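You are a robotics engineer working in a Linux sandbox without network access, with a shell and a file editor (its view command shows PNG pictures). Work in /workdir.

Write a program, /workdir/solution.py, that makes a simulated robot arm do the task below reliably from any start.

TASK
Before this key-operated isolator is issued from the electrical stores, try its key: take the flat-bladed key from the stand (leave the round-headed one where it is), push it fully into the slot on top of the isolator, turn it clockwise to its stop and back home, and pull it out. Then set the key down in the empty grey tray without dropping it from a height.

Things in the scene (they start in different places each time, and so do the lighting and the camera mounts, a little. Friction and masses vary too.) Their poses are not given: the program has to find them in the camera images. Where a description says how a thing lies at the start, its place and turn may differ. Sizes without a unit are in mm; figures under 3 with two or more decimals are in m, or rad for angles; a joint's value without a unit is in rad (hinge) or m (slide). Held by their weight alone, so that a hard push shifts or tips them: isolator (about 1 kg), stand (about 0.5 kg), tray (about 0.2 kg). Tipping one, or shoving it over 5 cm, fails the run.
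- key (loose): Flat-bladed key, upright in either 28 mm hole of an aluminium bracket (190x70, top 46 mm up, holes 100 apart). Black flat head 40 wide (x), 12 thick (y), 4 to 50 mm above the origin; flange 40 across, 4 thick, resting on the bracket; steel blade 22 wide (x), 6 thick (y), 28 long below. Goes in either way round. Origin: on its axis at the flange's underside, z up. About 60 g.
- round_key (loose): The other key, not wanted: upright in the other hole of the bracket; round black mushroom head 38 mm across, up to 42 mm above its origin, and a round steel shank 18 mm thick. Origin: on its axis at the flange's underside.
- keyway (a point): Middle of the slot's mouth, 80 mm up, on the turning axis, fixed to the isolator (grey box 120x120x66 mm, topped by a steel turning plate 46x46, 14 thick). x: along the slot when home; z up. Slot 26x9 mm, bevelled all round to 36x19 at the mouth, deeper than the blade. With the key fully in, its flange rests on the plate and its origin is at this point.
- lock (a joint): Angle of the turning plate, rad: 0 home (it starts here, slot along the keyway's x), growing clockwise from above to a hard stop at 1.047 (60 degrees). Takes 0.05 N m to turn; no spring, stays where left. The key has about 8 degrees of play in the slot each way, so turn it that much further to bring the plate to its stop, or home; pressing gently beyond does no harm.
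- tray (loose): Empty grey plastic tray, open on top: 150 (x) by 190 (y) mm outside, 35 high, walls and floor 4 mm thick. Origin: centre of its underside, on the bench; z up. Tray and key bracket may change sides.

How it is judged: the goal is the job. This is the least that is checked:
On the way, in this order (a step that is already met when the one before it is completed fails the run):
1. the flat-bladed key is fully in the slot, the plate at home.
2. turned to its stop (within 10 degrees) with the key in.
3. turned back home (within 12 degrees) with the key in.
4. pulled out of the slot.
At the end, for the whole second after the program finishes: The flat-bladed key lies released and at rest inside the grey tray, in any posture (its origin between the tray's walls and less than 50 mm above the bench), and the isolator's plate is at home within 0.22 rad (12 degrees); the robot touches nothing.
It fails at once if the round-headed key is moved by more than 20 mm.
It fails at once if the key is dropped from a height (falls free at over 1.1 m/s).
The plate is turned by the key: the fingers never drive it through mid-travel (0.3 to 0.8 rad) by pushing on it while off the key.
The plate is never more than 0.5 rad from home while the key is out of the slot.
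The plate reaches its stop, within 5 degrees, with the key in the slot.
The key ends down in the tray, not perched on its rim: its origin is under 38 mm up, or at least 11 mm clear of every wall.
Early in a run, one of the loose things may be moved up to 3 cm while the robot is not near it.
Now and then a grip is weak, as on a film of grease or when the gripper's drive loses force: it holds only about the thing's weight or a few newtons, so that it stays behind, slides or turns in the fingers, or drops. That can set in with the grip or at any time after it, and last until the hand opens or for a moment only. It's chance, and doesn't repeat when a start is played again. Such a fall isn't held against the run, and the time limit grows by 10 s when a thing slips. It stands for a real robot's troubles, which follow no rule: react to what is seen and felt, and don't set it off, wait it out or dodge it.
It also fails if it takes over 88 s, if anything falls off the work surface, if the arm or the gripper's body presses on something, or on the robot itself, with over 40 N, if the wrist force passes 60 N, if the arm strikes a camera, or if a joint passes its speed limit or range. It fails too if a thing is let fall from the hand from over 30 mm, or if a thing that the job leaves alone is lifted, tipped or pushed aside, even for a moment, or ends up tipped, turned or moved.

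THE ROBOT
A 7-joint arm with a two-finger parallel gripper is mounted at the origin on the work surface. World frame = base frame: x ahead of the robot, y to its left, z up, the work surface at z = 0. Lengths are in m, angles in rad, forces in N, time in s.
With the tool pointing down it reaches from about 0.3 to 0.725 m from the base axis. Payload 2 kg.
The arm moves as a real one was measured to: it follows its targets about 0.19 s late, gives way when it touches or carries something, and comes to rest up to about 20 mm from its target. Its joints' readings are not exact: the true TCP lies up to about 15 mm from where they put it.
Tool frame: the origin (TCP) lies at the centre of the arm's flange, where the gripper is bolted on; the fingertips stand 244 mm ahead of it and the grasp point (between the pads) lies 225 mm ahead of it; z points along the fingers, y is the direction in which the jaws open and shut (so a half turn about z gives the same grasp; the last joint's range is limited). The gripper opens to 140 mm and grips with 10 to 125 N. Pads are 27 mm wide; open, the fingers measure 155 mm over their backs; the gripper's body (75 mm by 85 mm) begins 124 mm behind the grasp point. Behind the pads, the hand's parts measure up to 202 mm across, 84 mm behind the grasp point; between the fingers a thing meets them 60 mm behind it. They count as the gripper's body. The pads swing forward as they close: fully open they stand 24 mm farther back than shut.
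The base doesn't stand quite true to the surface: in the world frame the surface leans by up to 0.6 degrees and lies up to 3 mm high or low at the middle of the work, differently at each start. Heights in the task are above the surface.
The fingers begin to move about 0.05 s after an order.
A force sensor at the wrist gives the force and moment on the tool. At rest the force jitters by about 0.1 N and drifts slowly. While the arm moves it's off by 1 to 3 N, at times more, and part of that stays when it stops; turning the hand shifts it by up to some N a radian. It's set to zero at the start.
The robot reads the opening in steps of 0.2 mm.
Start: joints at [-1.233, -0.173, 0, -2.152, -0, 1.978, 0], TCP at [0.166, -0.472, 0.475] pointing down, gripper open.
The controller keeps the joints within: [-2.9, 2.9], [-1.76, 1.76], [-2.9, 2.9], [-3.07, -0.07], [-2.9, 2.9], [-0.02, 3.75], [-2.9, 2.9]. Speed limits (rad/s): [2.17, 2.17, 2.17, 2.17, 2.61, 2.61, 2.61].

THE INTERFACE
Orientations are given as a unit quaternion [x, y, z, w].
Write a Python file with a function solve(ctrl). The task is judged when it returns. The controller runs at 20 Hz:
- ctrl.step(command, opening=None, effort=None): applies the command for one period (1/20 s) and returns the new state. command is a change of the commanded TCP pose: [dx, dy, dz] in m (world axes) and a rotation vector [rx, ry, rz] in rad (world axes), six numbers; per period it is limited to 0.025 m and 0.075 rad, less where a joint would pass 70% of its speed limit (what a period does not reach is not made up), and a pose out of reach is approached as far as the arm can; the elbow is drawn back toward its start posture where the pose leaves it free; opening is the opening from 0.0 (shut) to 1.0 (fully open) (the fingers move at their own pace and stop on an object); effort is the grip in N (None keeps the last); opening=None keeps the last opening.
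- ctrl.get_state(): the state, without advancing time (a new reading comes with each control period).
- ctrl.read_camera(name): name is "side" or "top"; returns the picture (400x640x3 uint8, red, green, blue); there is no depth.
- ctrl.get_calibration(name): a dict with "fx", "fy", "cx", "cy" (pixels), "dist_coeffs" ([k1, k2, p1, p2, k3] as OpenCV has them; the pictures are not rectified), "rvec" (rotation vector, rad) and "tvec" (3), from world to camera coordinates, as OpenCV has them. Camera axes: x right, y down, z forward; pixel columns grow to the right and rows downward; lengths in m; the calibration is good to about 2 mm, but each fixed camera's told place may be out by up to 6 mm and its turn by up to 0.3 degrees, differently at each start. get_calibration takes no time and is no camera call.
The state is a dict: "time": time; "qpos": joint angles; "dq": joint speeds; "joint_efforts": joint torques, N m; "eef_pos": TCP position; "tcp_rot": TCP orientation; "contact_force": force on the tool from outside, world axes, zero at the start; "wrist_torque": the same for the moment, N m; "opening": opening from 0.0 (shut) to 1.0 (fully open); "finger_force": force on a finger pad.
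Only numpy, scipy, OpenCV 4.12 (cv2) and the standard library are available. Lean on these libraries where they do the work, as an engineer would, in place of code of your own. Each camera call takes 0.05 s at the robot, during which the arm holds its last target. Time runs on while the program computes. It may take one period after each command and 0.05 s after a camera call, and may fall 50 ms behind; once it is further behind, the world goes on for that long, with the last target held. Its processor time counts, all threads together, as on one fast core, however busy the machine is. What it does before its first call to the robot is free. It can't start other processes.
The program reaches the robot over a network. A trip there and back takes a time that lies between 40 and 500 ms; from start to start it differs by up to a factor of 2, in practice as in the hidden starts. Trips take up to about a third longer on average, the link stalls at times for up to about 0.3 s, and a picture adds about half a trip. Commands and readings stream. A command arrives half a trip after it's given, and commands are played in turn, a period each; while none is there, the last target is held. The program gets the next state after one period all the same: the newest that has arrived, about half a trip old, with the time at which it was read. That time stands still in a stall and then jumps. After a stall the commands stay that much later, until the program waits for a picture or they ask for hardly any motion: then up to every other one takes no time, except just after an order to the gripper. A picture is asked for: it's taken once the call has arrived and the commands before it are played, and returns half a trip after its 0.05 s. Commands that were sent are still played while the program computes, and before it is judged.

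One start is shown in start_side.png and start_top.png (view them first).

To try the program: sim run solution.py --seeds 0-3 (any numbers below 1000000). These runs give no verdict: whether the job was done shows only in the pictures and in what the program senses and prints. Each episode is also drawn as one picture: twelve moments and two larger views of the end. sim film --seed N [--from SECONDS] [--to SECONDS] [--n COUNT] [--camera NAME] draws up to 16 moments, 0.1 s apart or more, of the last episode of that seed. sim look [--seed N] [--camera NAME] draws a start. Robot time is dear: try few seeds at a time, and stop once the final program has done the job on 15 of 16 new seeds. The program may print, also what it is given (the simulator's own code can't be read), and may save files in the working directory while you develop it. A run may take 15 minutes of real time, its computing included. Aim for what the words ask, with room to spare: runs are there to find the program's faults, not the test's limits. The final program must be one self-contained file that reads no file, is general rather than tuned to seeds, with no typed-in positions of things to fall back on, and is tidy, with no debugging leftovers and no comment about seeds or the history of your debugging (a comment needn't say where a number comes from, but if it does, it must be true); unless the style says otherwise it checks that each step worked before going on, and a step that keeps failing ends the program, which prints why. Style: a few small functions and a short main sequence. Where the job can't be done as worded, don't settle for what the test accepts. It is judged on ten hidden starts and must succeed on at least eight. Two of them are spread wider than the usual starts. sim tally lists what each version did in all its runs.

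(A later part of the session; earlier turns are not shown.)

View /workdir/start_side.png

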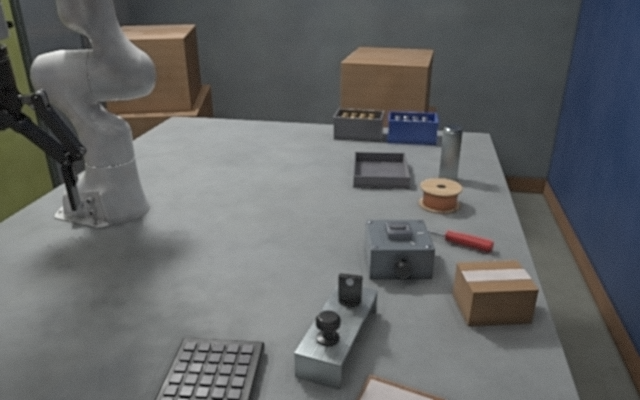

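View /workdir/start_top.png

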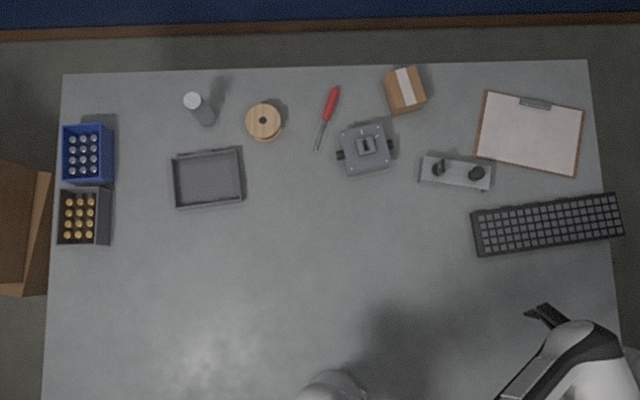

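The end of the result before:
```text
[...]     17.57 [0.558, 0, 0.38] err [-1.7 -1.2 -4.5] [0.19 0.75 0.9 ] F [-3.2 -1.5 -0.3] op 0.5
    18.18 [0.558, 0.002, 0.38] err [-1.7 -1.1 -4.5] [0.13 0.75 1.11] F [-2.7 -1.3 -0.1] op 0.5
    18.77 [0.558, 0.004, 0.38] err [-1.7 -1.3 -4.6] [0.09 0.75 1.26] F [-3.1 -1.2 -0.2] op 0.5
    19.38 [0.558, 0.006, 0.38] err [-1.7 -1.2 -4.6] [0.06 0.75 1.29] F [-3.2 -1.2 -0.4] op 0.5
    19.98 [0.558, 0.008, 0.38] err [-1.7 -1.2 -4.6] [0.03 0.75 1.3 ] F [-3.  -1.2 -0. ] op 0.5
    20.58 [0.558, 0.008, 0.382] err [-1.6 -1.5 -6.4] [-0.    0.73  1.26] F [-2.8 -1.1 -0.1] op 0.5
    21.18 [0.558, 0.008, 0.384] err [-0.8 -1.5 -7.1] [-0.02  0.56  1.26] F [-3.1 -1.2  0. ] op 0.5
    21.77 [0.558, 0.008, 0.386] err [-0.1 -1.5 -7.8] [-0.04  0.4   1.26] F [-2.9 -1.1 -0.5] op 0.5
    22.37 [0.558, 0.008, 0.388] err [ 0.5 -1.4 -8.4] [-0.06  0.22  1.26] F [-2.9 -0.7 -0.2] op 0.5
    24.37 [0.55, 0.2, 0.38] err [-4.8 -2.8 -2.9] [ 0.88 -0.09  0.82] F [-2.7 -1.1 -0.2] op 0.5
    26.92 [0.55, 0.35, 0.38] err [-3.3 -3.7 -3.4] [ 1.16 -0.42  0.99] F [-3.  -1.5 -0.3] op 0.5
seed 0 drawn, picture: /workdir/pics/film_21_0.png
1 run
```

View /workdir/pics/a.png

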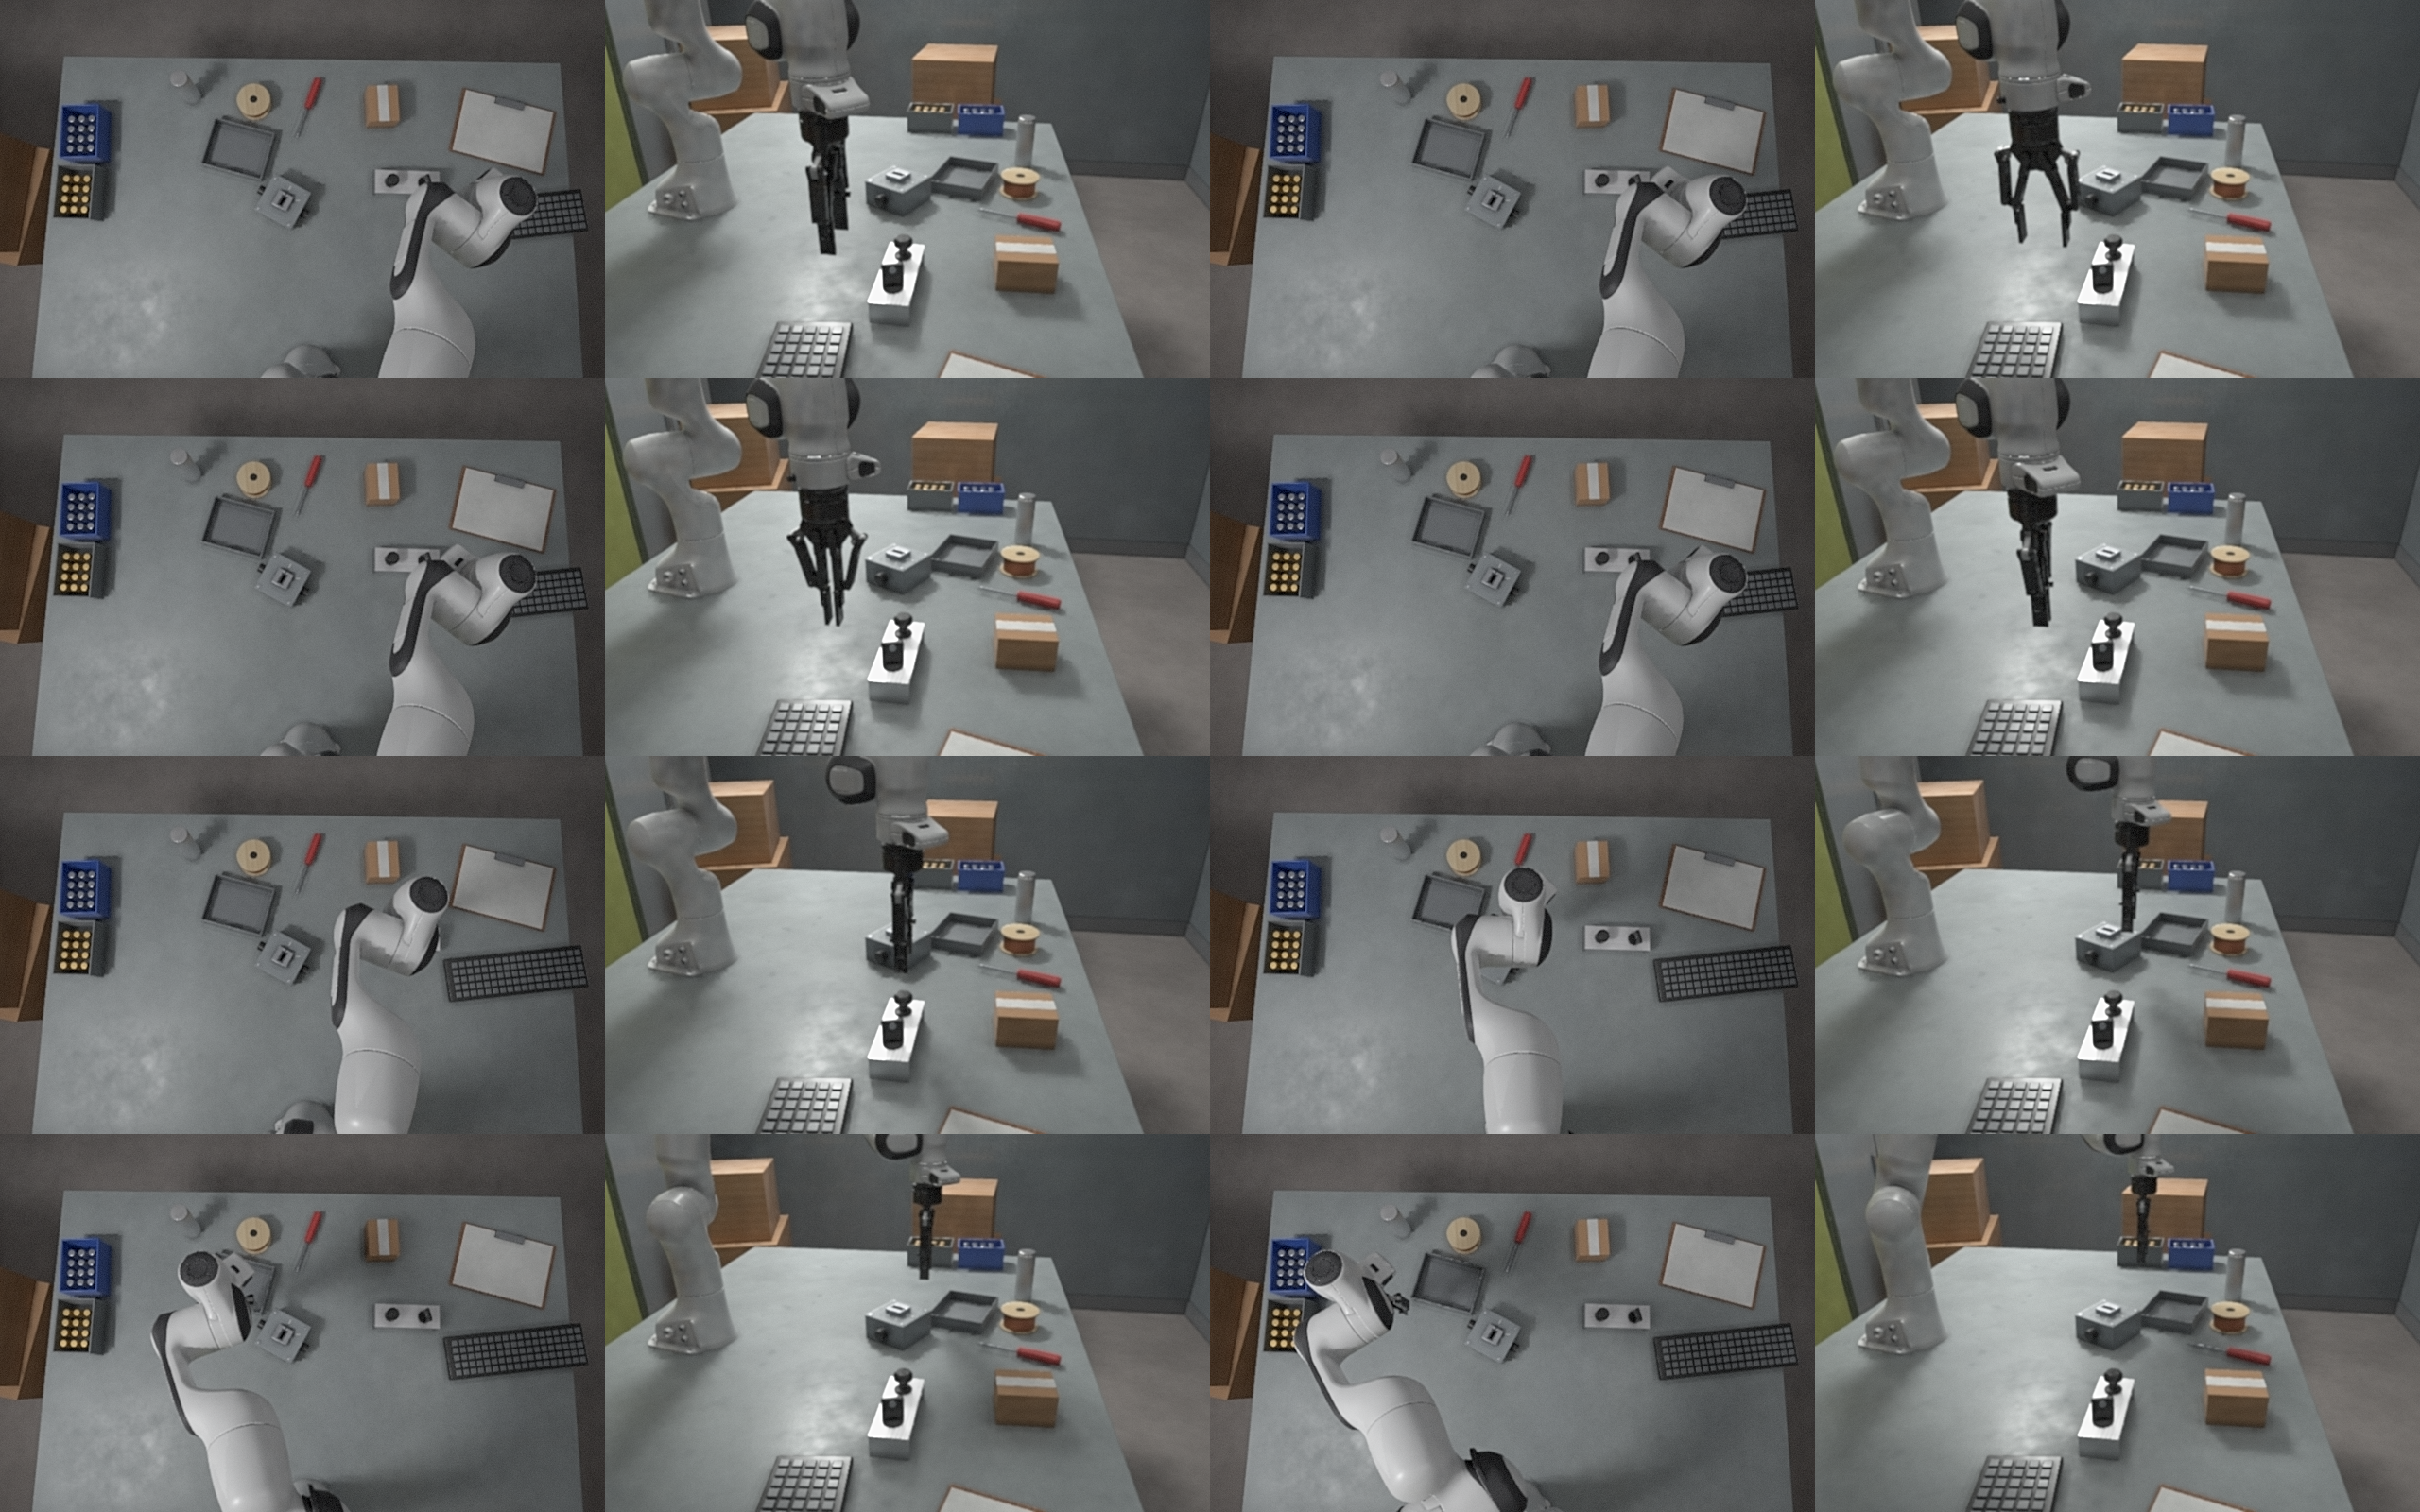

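```bash
cd /workdir; cat > kin.py <<'E'
import numpy as np
from scipy.spatial.transform import Rotation as Rot
DH=[(0,.333,0),(0,0,-np.pi/2),(0,.316,np.pi/2),(.0825,0,np.pi/2),(-.0825,.384,-np.pi/2),(0,0,np.pi/2),(.088,.107,np.pi/2)]
def fk(q):
    T=np.eye(4);Z=[];O=[]
    for (a,d,al),t in zip(DH,q):
        ca,sa,c,s=np.cos(al),np.sin(al),np.cos(t),np.sin(t)
        T=T@np.array([[c,-s,0,a],[s*ca,c*ca,-sa,-sa*d],[s*sa,c*sa,ca,ca*d],[0,0,0,1]])
        Z.append(T[:3,2]);O.append(T[:3,3])
    Z=np.array(Z);O=np.array(O)
    return T,np.vstack([np.cross(Z,T[:3,3]-O).T,Z.T])
E
python3 -c "
from kin import *
import pickle
np.set_printoptions(suppress=True,linewidth=200,precision=2)
d=pickle.load(open('data/e1.pkl','rb'))
s=d['shots'][3]['s'];T,J=fk(s['qpos']);print((T[:3,3]-s['eef_pos'])*1e3,(Rot.from_matrix(T[:3,:3]).inv()*Rot.from_quat(s['tcp_rot'])).as_rotvec())
for i,(P,Q,s) in enumerate(d['log']):
    if i%4: continue
    T,J=fk(s['qpos']);e=np.r_[P-s['eef_pos'],(Rot.from_quat(Q)*Rot.from_quat(s['tcp_rot']).inv()).as_rotvec()]
    dq=np.linalg.solve(J[:,[0,1,3,4,5,6]],e)
    print(i,round(s['time'],2),s['qpos']*1e3,dq*1e3,s['contact_force'])
" ; python3 -c "import matplotlib"
```

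```bash
cd /workdir; python3 -c "
import pickle,cv2,numpy as np
d=pickle.load(open('data/e1.pkl','rb'))
S=d['shots']
def crop(im,x,y,w=110,h=160,s=5): return cv2.resize(im[y-h//2:y+h//2,x-w//2:x+w//2],None,fx=s,fy=s,interpolation=cv2.INTER_CUBIC)
cv2.imwrite('pics/a.png',(255*(np.vstack([np.hstack([crop(S[i]['side'],238,200) for i in (1,2,3,4)]),np.hstack([crop(S[1]['top'],545,210),crop(S[5]['top'],450,150),crop(S[6]['top'],332,140),crop(S[8]['top'],140,150)])])[...,::-1]/255)**.6).astype(np.uint8))
"
```

View /workdir/pics/a.png

```text
[-0.    0.   -0.03] [-0.  0. -0.]
0 0.36 [-1233.01  -170.59    -0.   -2152.6      0.02  1978.43     0.01] [ 1.16 -0.02 -0.46 -0.02  0.43 -1.12] [ 0.01 -0.36  0.03]
4 0.55 [-1233.01  -170.58    -0.02 -2152.59    -0.    1978.42     0.01] [ 26.54  -0.32 -10.77  -0.    10.58 -26.46] [-0.02 -0.33 -0.35]
8 0.72 [-1228.08  -170.55     0.33 -2154.14    -0.    1978.41    -2.73] [ 74.45  -0.28 -30.08   0.06  31.79 -76.77] [-1.16 -0.38 -0.17]
12 0.96 [-1198.49  -168.14    17.69 -2165.92     0.01  1985.53   -42.53] [ 100.74    6.89  -37.09    3.03   53.43 -112.05] [-1.44 -0.4   0.01]
16 1.14 [-1163.15  -160.74    41.3  -2179.99    -0.01  2007.12   -97.15] [ 127.68   21.8   -33.29    6.19   65.   -145.89] [-1.08  0.21  0.15]
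20 1.34 [-1113.46  -142.45    73.06 -2192.25     0.55  2038.74  -175.2 ] [ 135.98   44.08  -13.3     7.3    66.98 -162.82] [-1.74  0.06 -0.85]
24 1.56 [-1053.37  -108.44   109.54 -2194.6      1.39  2076.95  -272.35] [ 123.8    66.23   16.22    3.7    58.36 -159.95] [-2.36  0.12  0.15]
28 1.75 [-1000.31   -71.34   139.97 -2194.19     1.37  2115.13  -362.35] [ 113.04   88.85   52.68   -4.43   43.15 -154.38] [-2.01  0.42 -0.75]
32 1.96 [ -947.01   -22.16   167.67 -2175.68     1.36  2145.96  -456.77] [  85.78   94.81   75.54  -16.04   25.53 -128.35] [-1.75 -0.92 -0.38]
36 2.16 [ -903.17    30.34   185.52 -2140.77     1.36  2163.02  -536.13] [ 55.57  79.39  72.32 -25.95  13.04 -92.85] [-2.73 -0.39 -0.49]
40 2.36 [ -868.43    75.54   192.41 -2106.54    -1.35  2171.64  -594.1 ] [ 20.48  44.52  49.08 -26.67   3.38 -46.62] [-2.63 -0.6  -0.75]
44 2.55 [ -849.91   100.87   192.45 -2085.58    -4.85  2173.56  -620.62] [  1.51  19.32  28.98 -23.22   0.72 -20.61] [-2.43 -1.01 -0.38]
48 2.75 [ -845.52   106.41   190.39 -2079.47    -5.03  2173.56  -628.49] [ -0.9   13.72  22.93 -22.68   0.69 -13.02] [-2.96 -1.02 -0.27]
52 2.96 [ -835.76   106.39   179.05 -2078.27    -5.04  2173.55  -631.59] [  0.41  13.5   21.72 -20.96   0.77 -11.13] [-2.72 -1.03 -0.07]
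56 3.15 [ -824.67   106.4    167.83 -2078.19    -5.03  2173.57  -632.31] [  0.23  13.27  21.63 -19.31   0.78 -11.58] [-2.51 -1.12 -0.5 ]
60 3.73 [ -800.95   106.39   144.05 -2077.93    -5.03  2173.57  -633.23] [ -0.35  12.84  21.36 -15.85   0.82 -16.67] [-3.06 -1.05 -0.18]
64 3.92 [ -799.89   106.4    142.89 -2077.9     -5.04  2173.57  -635.12] [ -0.25  12.89  21.55 -16.13   0.26 -93.53] [-2.86 -0.93 -0.45]
68 4.12 [ -795.04   106.41   137.92 -2077.85    -5.02  2173.56  -683.21] [  -0.22   12.93   21.8   -16.08   -0.52 -208.48] [-2.84 -1.61 -0.14]
72 4.33 [ -792.6    106.41   135.36 -2077.86    -5.03  2173.56  -811.85] [  -0.12   12.98   22.05  -16.21   -1.15 -300.9 ] [-3.63 -1.44 -0.43]
76 4.52 [ -792.51   106.41   135.1  -2077.85    -5.04  2173.57  -998.47] [   0.07   13.05   22.23  -16.52   -1.64 -367.53] [-3.26 -2.04 -0.31]
80 4.72 [ -792.53   106.4    135.1  -2077.85    -5.02  2173.56 -1246.38] [   0.09   13.07   22.26  -16.6    -1.73 -379.49] [-3.16 -2.54 -0.18]
84 4.92 [ -792.52   106.41   135.08 -2077.85    -5.03  2173.56 -1491.91] [   0.1    13.06   22.25  -16.57   -1.69 -374.5 ] [-2.7  -3.09 -0.03]
88 5.12 [ -792.54   106.4    135.11 -2077.84    -5.03  2173.56 -1740.69] [   0.07   13.     22.09  -16.28   -1.29 -321.17] [-3.44 -3.88 -0.4 ]
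92 5.32 [ -792.53   106.43   135.1  -2077.85    -5.03  2173.56 -1956.47] [   0.04   12.88   21.84  -15.79   -0.63 -229.88] [-2.26 -4.25 -1.06]
96 5.52 [ -792.52   106.55   135.1  -2077.86    -5.03  2173.56 -2113.51] [  -0.03   12.61   21.51  -15.07    0.25 -104.2 ] [-2.5  -5.03  0.04]
100 5.71 [ -792.45   106.66   134.99 -2077.85    -5.04  2173.57 -2186.07] [ -0.03  12.43  21.31 -14.62   0.74 -31.92] [-1.82 -5.05 -0.16]
104 5.92 [ -786.99   106.66   129.36 -2077.85    -5.03  2173.56 -2202.27] [ -0.    12.33  21.26 -13.71   0.87 -16.37] [-1.72 -4.65 -0.24]
108 6.47 [ -769.91   106.66   112.42 -2077.85    -5.02  2173.56 -2205.43] [ -0.6   12.07  21.24 -11.25   0.92 -14.95] [-1.87 -4.53 -0.3 ]
112 6.67 [ -768.82   106.65   111.22 -2077.86    -5.02  2173.56 -2205.56] [ -0.53  12.06  21.25 -11.08   0.93 -14.95] [-1.81 -4.5  -0.3 ]
116 6.87 [ -763.89   106.68   106.06 -2077.86    -5.03  2173.56 -2205.89] [ -0.43  11.97  21.25 -10.32   0.94 -15.14] [-1.98 -4.4  -0.47]
120 7.08 [ -757.35   106.67    99.47 -2077.85    -5.03  2173.56 -2206.17] [ -0.55  11.9   21.23  -9.37   0.96 -15.54] [-1.93 -4.42 -0.39]
124 7.28 [ -751.29   106.68    93.32 -2077.87    -5.03  2173.58 -2206.44] [ -0.63  11.82  21.24  -8.49   0.95 -15.89] [-1.84 -4.32 -0.54]
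128 7.83 [ -741.95   106.67    83.9  -2077.85    -5.03  2173.58 -2206.84] [-0.81 11.72 21.18 -6.93  1.07 14.33] [-1.74 -4.43 -0.53]
132 8.02 [ -739.66   106.67    80.49 -2077.86    -5.03  2173.56 -2206.82] [  0.18  11.63  21.06  -5.62   1.43 137.62] [-1.68 -4.49 -0.22]
136 8.21 [ -733.89   106.67    70.74 -2077.86    -5.04  2173.56 -2149.99] [  3.88  11.51  20.98  -3.27   1.6  274.51] [-2.71 -4.45  0.27]
140 8.42 [ -721.74   106.68    58.43 -2077.85    -5.03  2173.57 -1984.64] [  3.68  11.44  21.04  -1.01   1.41 348.11] [-2.74 -4.28  0.11]
144 8.62 [ -707.4    106.66    44.99 -2077.85    -5.04  2173.57 -1764.85] [  2.4   11.43  21.18   1.17   1.06 386.71] [-2.76 -4.68 -0.46]
148 8.82 [ -694.22   106.67    31.96 -2077.86    -5.03  2173.55 -1538.13] [  1.89  11.43  21.34   3.2    0.7  412.01] [-3.08 -2.95 -0.86]
152 9.03 [ -682.03   106.68    19.09 -2077.8     -5.03  2173.55 -1298.87] [  2.24  11.43  21.4    4.89   0.37 392.67] [-3.41 -3.06  0.14]
156 9.2 [ -671.59   106.67     8.7  -2077.56    -5.04  2173.56 -1090.11] [  1.94  11.45  21.23   6.03   0.22 346.05] [-3.   -2.67 -0.21]
160 9.42 [ -661.5    106.67    -1.39 -2077.27    -4.96  2173.56  -872.87] [  1.74  11.41  20.84   6.47   0.47 207.28] [-3.17 -1.87 -0.05]
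164 9.62 [ -656.18   106.67    -6.95 -2077.07    -4.76  2173.56  -737.89] [ 1.89 11.36 20.5   6.25  0.85 75.83] [-2.49 -1.26  0.26]
168 9.82 [ -655.36   106.68    -8.11 -2077.      -4.23  2173.56  -694.51] [ 2.22 11.32 20.37  5.62  0.99 32.51] [-2.69 -1.54 -0.07]
172 10.01 [ -655.38   106.67    -8.19 -2077.      -3.81  2173.56  -687.61] [ 2.33 11.33 20.36  5.17  1.02 25.63] [-2.98 -1.53  0.19]
176 10.61 [ -655.35   106.65    -8.2  -2077.      -3.78  2173.55  -685.93] [21.66  9.03 17.32  5.34  1.68 43.18] [-2.95 -1.53  0.09]
180 10.81 [ -650.96   106.68    -8.2  -2076.99    -3.7   2173.58  -679.49] [ 87.62   1.19   7.05   5.97   3.84 106.7 ] [-3.84 -2.57  0.31]
184 11.01 [ -617.78   106.67     4.99 -2077.      -3.69  2173.57  -630.37] [134.86   2.21   8.39   4.79   3.55 151.78] [-3.66 -2.83 -0.18]
188 11.22 [ -556.42   107.4     46.2  -2074.98    -3.71  2173.55  -529.98] [118.18  25.62  37.93  -2.36  -3.37 140.99] [-2.84 -0.97 -0.04]
192 11.42 [ -503.58   115.56    77.15 -2062.78    -3.7   2173.57  -447.4 ] [ 80.44  39.87  55.1  -10.28 -10.39 108.46] [-2.86 -1.98 -0.97]
196 11.62 [ -458.2    133.94    96.77 -2040.18    -3.7   2173.56  -381.8 ] [ 16.64  27.49  40.67 -15.12 -13.12  46.43] [-2.75 -0.52  0.4 ]
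200 11.81 [ -442.26   144.59    98.38 -2028.86    -3.69  2173.55  -364.15] [ -1.12  17.09  29.88 -15.48 -13.59  28.72] [-2.52 -0.76 -0.26]
204 12.03 [ -442.27   147.13    96.53 -2026.17    -3.69  2173.58  -364.07] [  0.7   14.52  27.23 -15.12 -13.64  28.4 ] [-2.74 -1.53 -0.47]
208 12.22 [ -442.28   147.13    94.84 -2025.85    -3.69  2173.55  -364.07] [  2.34  14.5   26.9  -14.79 -13.6   28.19] [-2.86 -1.1  -0.26]
212 12.43 [ -440.03   147.14    91.29 -2025.82    -3.7   2173.56  -364.06] [  3.53  14.43  26.87 -14.09 -13.61  27.71] [-2.96 -0.89 -0.34]
216 12.99 [ -430.64   147.13    82.05 -2025.75    -3.68  2173.56  -364.07] [ 22.43   2.43  10.74 -11.16  -9.23  45.37] [-2.75 -1.02  0.09]
220 13.2 [ -423.92   147.12    81.82 -2025.75    -3.69  2173.56  -358.68] [ 86.73 -39.85 -46.39  -7.1    6.34 109.03] [-3.36 -2.44  0.19]
224 13.38 [ -386.51   147.01    85.2  -2027.98    -3.7   2173.55  -316.58] [ 142.42  -85.04 -105.38   -2.63   22.98  161.47] [-2.84 -2.41 -0.36]
228 13.58 [ -318.13   134.17   118.4  -2052.58    -3.7   2173.55  -217.57] [137.84 -86.69 -99.7   -1.02  27.74 158.67] [-2.41 -1.89 -0.45]
232 13.8 [ -241.26   106.83   160.03 -2084.8     -3.68  2173.56  -102.61] [ 78.3  -50.09 -53.9   -5.53  22.4  104.89] [-3.19 -1.45  0.69]
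236 13.99 [ -189.94    91.49   179.95 -2100.52    -3.69  2173.95   -32.45] [ 11.96 -29.37 -30.72  -9.36  18.71  41.64] [-3.44  0.55  0.89]
240 14.18 [ -173.85    87.39   180.66 -2105.65    -3.7   2175.17   -14.95] [ -4.57 -25.12 -25.26  -9.79  17.08  24.64] [-3.17 -0.73  0.03]
244 14.4 [ -173.52    87.38   174.06 -2106.53    -3.69  2175.81   -14.94] [  1.55 -25.18 -24.39  -9.24  16.47  24.18] [-2.72 -1.7  -0.11]
248 14.6 [ -165.99    87.37   164.75 -2106.52    -3.7   2175.92   -14.95] [  3.2  -25.28 -24.41  -8.5   16.37  23.65] [-2.88 -1.21  0.05]
252 14.8 [ -154.86    87.38   154.47 -2106.51    -3.7   2176.07   -14.93] [  2.23 -25.38 -24.41  -7.73  16.21  23.09] [-2.99 -1.36 -0.18]
256 15.32 [ -138.25    87.39   137.85 -2106.52    -3.69  2176.23   -14.93] [  2.23 -19.85 -17.06  -7.41  14.32  22.87] [-2.96 -1.43  0.06]
260 15.53 [ -134.5     87.38   133.89 -2106.51    -3.7   2176.98   -14.93] [  2.39 -19.88 -17.07  -7.09  13.57  22.64] [-3.23 -1.42 -0.15]
264 15.72 [ -126.56    87.37   125.89 -2106.52    -3.7   2177.28   -14.94] [  2.34 -19.93 -17.05  -6.43  13.27  22.18] [-2.89 -1.38 -0.11]
268 15.93 [ -118.51    87.36   117.84 -2106.52    -3.69  2177.36   -14.94] [  2.4  -14.32  -9.71  -6.58  11.47  22.28] [-2.98 -1.17 -0.29]
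272 16.12 [ -110.99    87.37   110.25 -2106.51    -3.69  2178.12   -14.94] [  2.34 -14.39  -9.72  -5.91  10.7   21.8 ] [-2.84 -1.11 -0.3 ]
276 16.33 [ -103.71    87.37   102.91 -2106.53    -3.68  2178.41   -14.93] [  2.3  -14.44  -9.7   -5.27  10.41  21.34] [-3.13 -1.18  0.  ]
280 16.52 [  -97.78    87.38    96.93 -2106.52    -3.69  2178.47   -14.93] [ 2.4  -8.84 -2.36 -5.39  8.63 21.42] [-3.1  -1.01  0.09]
284 16.73 [  -92.47    87.37    91.59 -2106.53    -3.71  2178.98   -14.94] [ 2.34 -8.86 -2.35 -4.87  8.11 21.08] [-3.01 -0.89 -0.  ]
288 16.93 [  -87.21    87.39    86.25 -2106.52    -3.71  2179.47   -14.94] [ 2.34 -8.91 -2.36 -4.37  7.62 20.71] [-2.84 -1.17 -0.14]
292 17.11 [  -82.62    87.37    81.61 -2106.52    -3.68  2179.52   -14.94] [ 2.42 -3.28  4.98 -4.5   5.85 20.8 ] [-2.97 -1.06  0.04]
296 17.32 [  -77.26    87.37    76.21 -2106.52    -3.7   2179.97   -14.92] [ 2.37 -3.31  4.99 -3.94  5.4  20.38] [-3.01 -1.18 -0.4 ]
300 17.52 [  -72.86    87.37    71.77 -2106.52    -3.7   2180.47   -14.93] [ 2.33 -3.34  4.99 -3.49  4.9  20.07] [-3.06 -1.35 -0.18]
304 17.72 [  -68.62    87.38    67.5  -2106.53    -3.7   2180.53   -14.95] [ 5.88 -3.39  4.98 -2.99  4.85 23.33] [-3.26 -1.05 -0.45]
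308 17.93 [  -64.17    87.37    63.82 -2106.53    -3.69  2180.54   -14.95] [ 5.04 -3.39  4.99 -2.64  4.83 23.07] [-3.   -1.29 -0.31]
312 18.12 [  -58.88    87.38    61.2  -2106.53    -3.69  2180.57   -14.94] [ 2.33 -3.4   5.01 -2.39  4.79 22.88] [-2.75 -1.08  0.02]
316 18.33 [  -55.21    87.38    57.5  -2106.52    -3.69  2180.59   -14.95] [ 5.87 -3.41  5.01 -1.95  4.78 26.17] [-2.57 -1.51 -0.14]
320 18.53 [  -51.81    87.39    54.67 -2106.52    -3.69  2180.58   -14.93] [ 5.26 -3.43  5.02 -1.67  4.77 25.95] [-2.73 -1.5   0.28]
324 18.73 [  -47.14    87.38    52.69 -2106.53    -3.69  2180.61   -14.45] [ 2.53 -3.4   5.05 -1.49  4.74 25.33] [-2.96 -1.01 -0.03]
328 18.93 [  -44.18    87.38    49.73 -2106.52    -3.69  2180.61   -14.43] [ 6.07 -3.39  5.08 -1.14  4.73 28.66] [-2.82 -1.35 -0.29]
332 19.12 [  -41.5     87.36    47.5  -2106.53    -3.69  2180.62   -13.79] [ 5.58 -3.38  5.1  -0.91  4.72 27.86] [-2.83 -1.64 -0.05]
336 19.31 [  -37.49    87.38    46.36 -2106.52    -3.7   2180.66   -11.52] [ 2.68 -3.39  5.12 -0.84  4.67 25.52] [-3.03 -1.09 -0.3 ]
340 19.53 [  -34.56    87.37    43.63 -2106.53    -3.69  2180.66   -11.19] [ 6.02 -3.34  5.19 -0.51  4.66 28.55] [-3.01 -1.2  -0.32]
344 19.72 [  -32.47    87.39    41.84 -2106.52    -3.69  2180.66   -10.61] [ 5.69 -3.35  5.18 -0.33  4.64 27.85] [-3.02 -1.31  0.06]
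348 19.93 [  -28.28    87.36    40.85 -2106.53    -3.7   2180.68    -7.99] [ 2.47 -3.31  5.22 -0.28  4.62 25.17] [-2.96 -0.97 -0.32]
352 20.13 [  -26.14    87.37    38.75 -2106.52    -3.71  2180.69    -7.79] [ 2.38 -5.79  7.56  0.07 -0.2  24.73] [-2.93 -1.11  0.03]
356 20.33 [  -24.54    87.37    36.72 -2106.49    -3.7   2180.69    -7.78] [ 2.77 -5.79  7.53  0.27 -0.2  24.58] [-2.93 -1.13  0.01]
360 20.53 [  -22.77    87.38    34.99 -2106.19    -3.69  2180.68    -7.77] [ 2.7  -5.8   7.23  0.43 -0.2  24.45] [-2.58 -1.16 -0.12]
364 20.73 [  -21.09    87.36    33.35 -2106.14    -3.69  2180.68    -7.77] [ 2.64 -8.24  9.54  0.7  -5.   24.26] [-2.77 -1.04 -0.08]
368 20.93 [  -19.59    87.35    31.83 -2105.31    -3.69  2180.69    -7.78] [ 2.64 -8.21  8.73  0.83 -5.02 24.17] [-2.99 -1.31 -0.6 ]
372 21.13 [  -18.18    87.38    30.41 -2103.3     -3.69  2180.68    -7.77] [ 2.62 -8.19  6.76  0.94 -5.   24.08] [-2.87 -1.14 -0.2 ]
376 21.32 [  -16.92    87.38    29.14 -2103.14    -3.69  2180.68    -7.76] [  2.6  -10.63   8.98   1.15  -9.81  23.91] [-2.82 -1.26 -0.23]
380 21.52 [  -15.49    87.37    27.72 -2101.84    -3.7   2180.7     -7.78] [  2.57 -10.58   7.71   1.27  -9.82  23.85] [-3.05 -0.76 -0.21]
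384 21.73 [  -14.29    87.37    26.54 -2100.31    -3.69  2180.69    -7.76] [  2.52 -10.55   6.21   1.35  -9.81  23.77] [-2.87 -0.99 -0.49]
388 21.93 [  -13.28    87.36    25.5  -2100.28    -3.71  2180.69    -7.78] [  2.53 -12.96   8.57   1.55 -14.62  23.65] [-2.85 -1.02 -0.27]
392 22.12 [  -12.36    87.3     24.6  -2099.13    -3.69  2180.68    -7.78] [  2.5  -12.87   7.45   1.59 -14.6   23.61] [-2.9  -1.18 -0.33]
396 22.15 [  -12.25    87.25    24.48 -2098.85    -3.69  2180.68    -7.76] [  2.51 -12.81   7.18   1.59 -14.61  23.59] [-3.02 -0.96 -0.52]
400 22.52 [  -10.99    86.75    23.23 -2097.85    -3.7   2180.68    -7.77] [ 23.35 -12.67   4.36   1.8  -13.18  44.35] [-2.91 -0.98 -0.43]
404 22.73 [   -6.19    86.73    22.85 -2097.85    -3.69  2180.68    -2.67] [ 94.91 -13.42  -1.51   2.17  -8.14 115.02] [-3.03 -2.18 -0.06]
408 22.93 [   30.56    86.74    31.41 -2097.83    -3.71  2180.7     45.57] [150.64  -2.3    6.45   1.23  -4.97 168.33] [-3.3  -1.8   0.03]
412 23.12 [   87.89    86.85    67.93 -2096.73    -3.69  2180.69   137.95] [149.2   32.08  43.92  -5.6   -8.78 171.93] [-3.13 -1.26  0.56]
416 23.32 [  154.72    98.29   106.98 -2080.15    -3.69  2180.69   241.97] [ 91.73  55.88  69.66 -16.64 -16.18 121.93] [-3.13 -0.43  0.01]
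420 23.51 [  203.95   123.87   126.85 -2051.91    -3.69  2180.68   311.01] [ 23.28  37.86  51.81 -21.36 -19.75  55.74] [-3.28  0.73 -0.18]
424 23.73 [  226.48   145.36   129.   -2030.84    -3.69  2180.69   336.34] [ -1.79  16.8   31.82 -21.65 -20.75  30.1 ] [-3.13 -1.34 -0.03]
428 23.93 [  226.48   148.45   125.79 -2027.37    -3.7   2180.7    336.34] [  1.34  13.66  28.39 -21.03 -20.77  29.69] [-2.86 -1.41 -0.36]
432 24.06 [  226.67   148.44   123.73 -2026.81    -3.69  2180.68   336.36] [  3.15  13.63  27.83 -20.63 -20.73  29.41] [-2.9  -1.23 -0.65]
436 24.32 [  233.71   148.44   116.01 -2026.61    -3.69  2180.7    336.36] [  3.54  13.49  27.64 -19.1  -20.75  28.34] [-2.69 -1.31 -0.07]
440 25.12 [  248.2    148.44   101.59 -2026.49    -3.69  2180.67   336.35] [ 17.96  22.04  39.31 -17.44 -23.62  41.93] [-2.98 -1.2  -0.07]
444 25.32 [  254.67   150.38   100.8  -2022.99    -3.69  2180.68   340.27] [ 66.71  52.73  79.69 -21.74 -34.44  94.35] [-3.31 -2.    0.03]
448 25.52 [  289.16   167.58   100.8  -1998.78    -3.7   2180.68   375.15] [101.7   85.59 124.07 -28.99 -52.62 131.98] [-2.7  -2.8  -0.52]
452 25.72 [  347.18   209.82   108.8  -1941.52    -8.98  2170.72   441.86] [ 94.86 102.02 150.24 -33.66 -67.98 127.46] [-3.85 -1.11  0.11]
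456 25.78 [  367.08   228.09   113.17 -1916.31   -12.74  2163.85   466.67] [103.22 117.22 173.08 -35.71 -75.99 136.72] [-2.96 -0.76 -0.04]
460 26.12 [  438.87   310.17   121.96 -1804.45   -26.59  2131.7    547.67] [ 20.61  47.94  84.15 -23.58 -55.73  51.42] [-2.99 -0.85 -0.11]
464 26.32 [  447.31   331.73   121.94 -1772.79   -27.63  2119.47   559.  ] [ 12.07  27.19  54.2  -22.14 -44.51  39.38] [-2.93 -1.53 -0.26]
468 26.52 [  455.53   342.5    121.97 -1756.4    -27.62  2113.88   565.42] [  3.76  16.75  38.46 -21.98 -39.33  32.66] [-3.11 -0.91 -0.08]
472 26.73 [  459.61   343.79   117.48 -1754.1    -27.63  2112.59   565.63] [  3.65  15.33  36.21 -20.08 -38.06  31.22] [-3.13 -1.52 -0.02]
476 26.91 [  465.47   343.78   110.13 -1753.61   -27.62  2112.37   565.63] [  4.27  15.09  35.72 -17.07 -37.8   29.29] [-3.07 -1.38 -0.26]
Traceback (most recent call last):
  File "<string>", line 1, in <module>
    import matplotlib
ModuleNotFoundError: No module named 'matplotlib'
```

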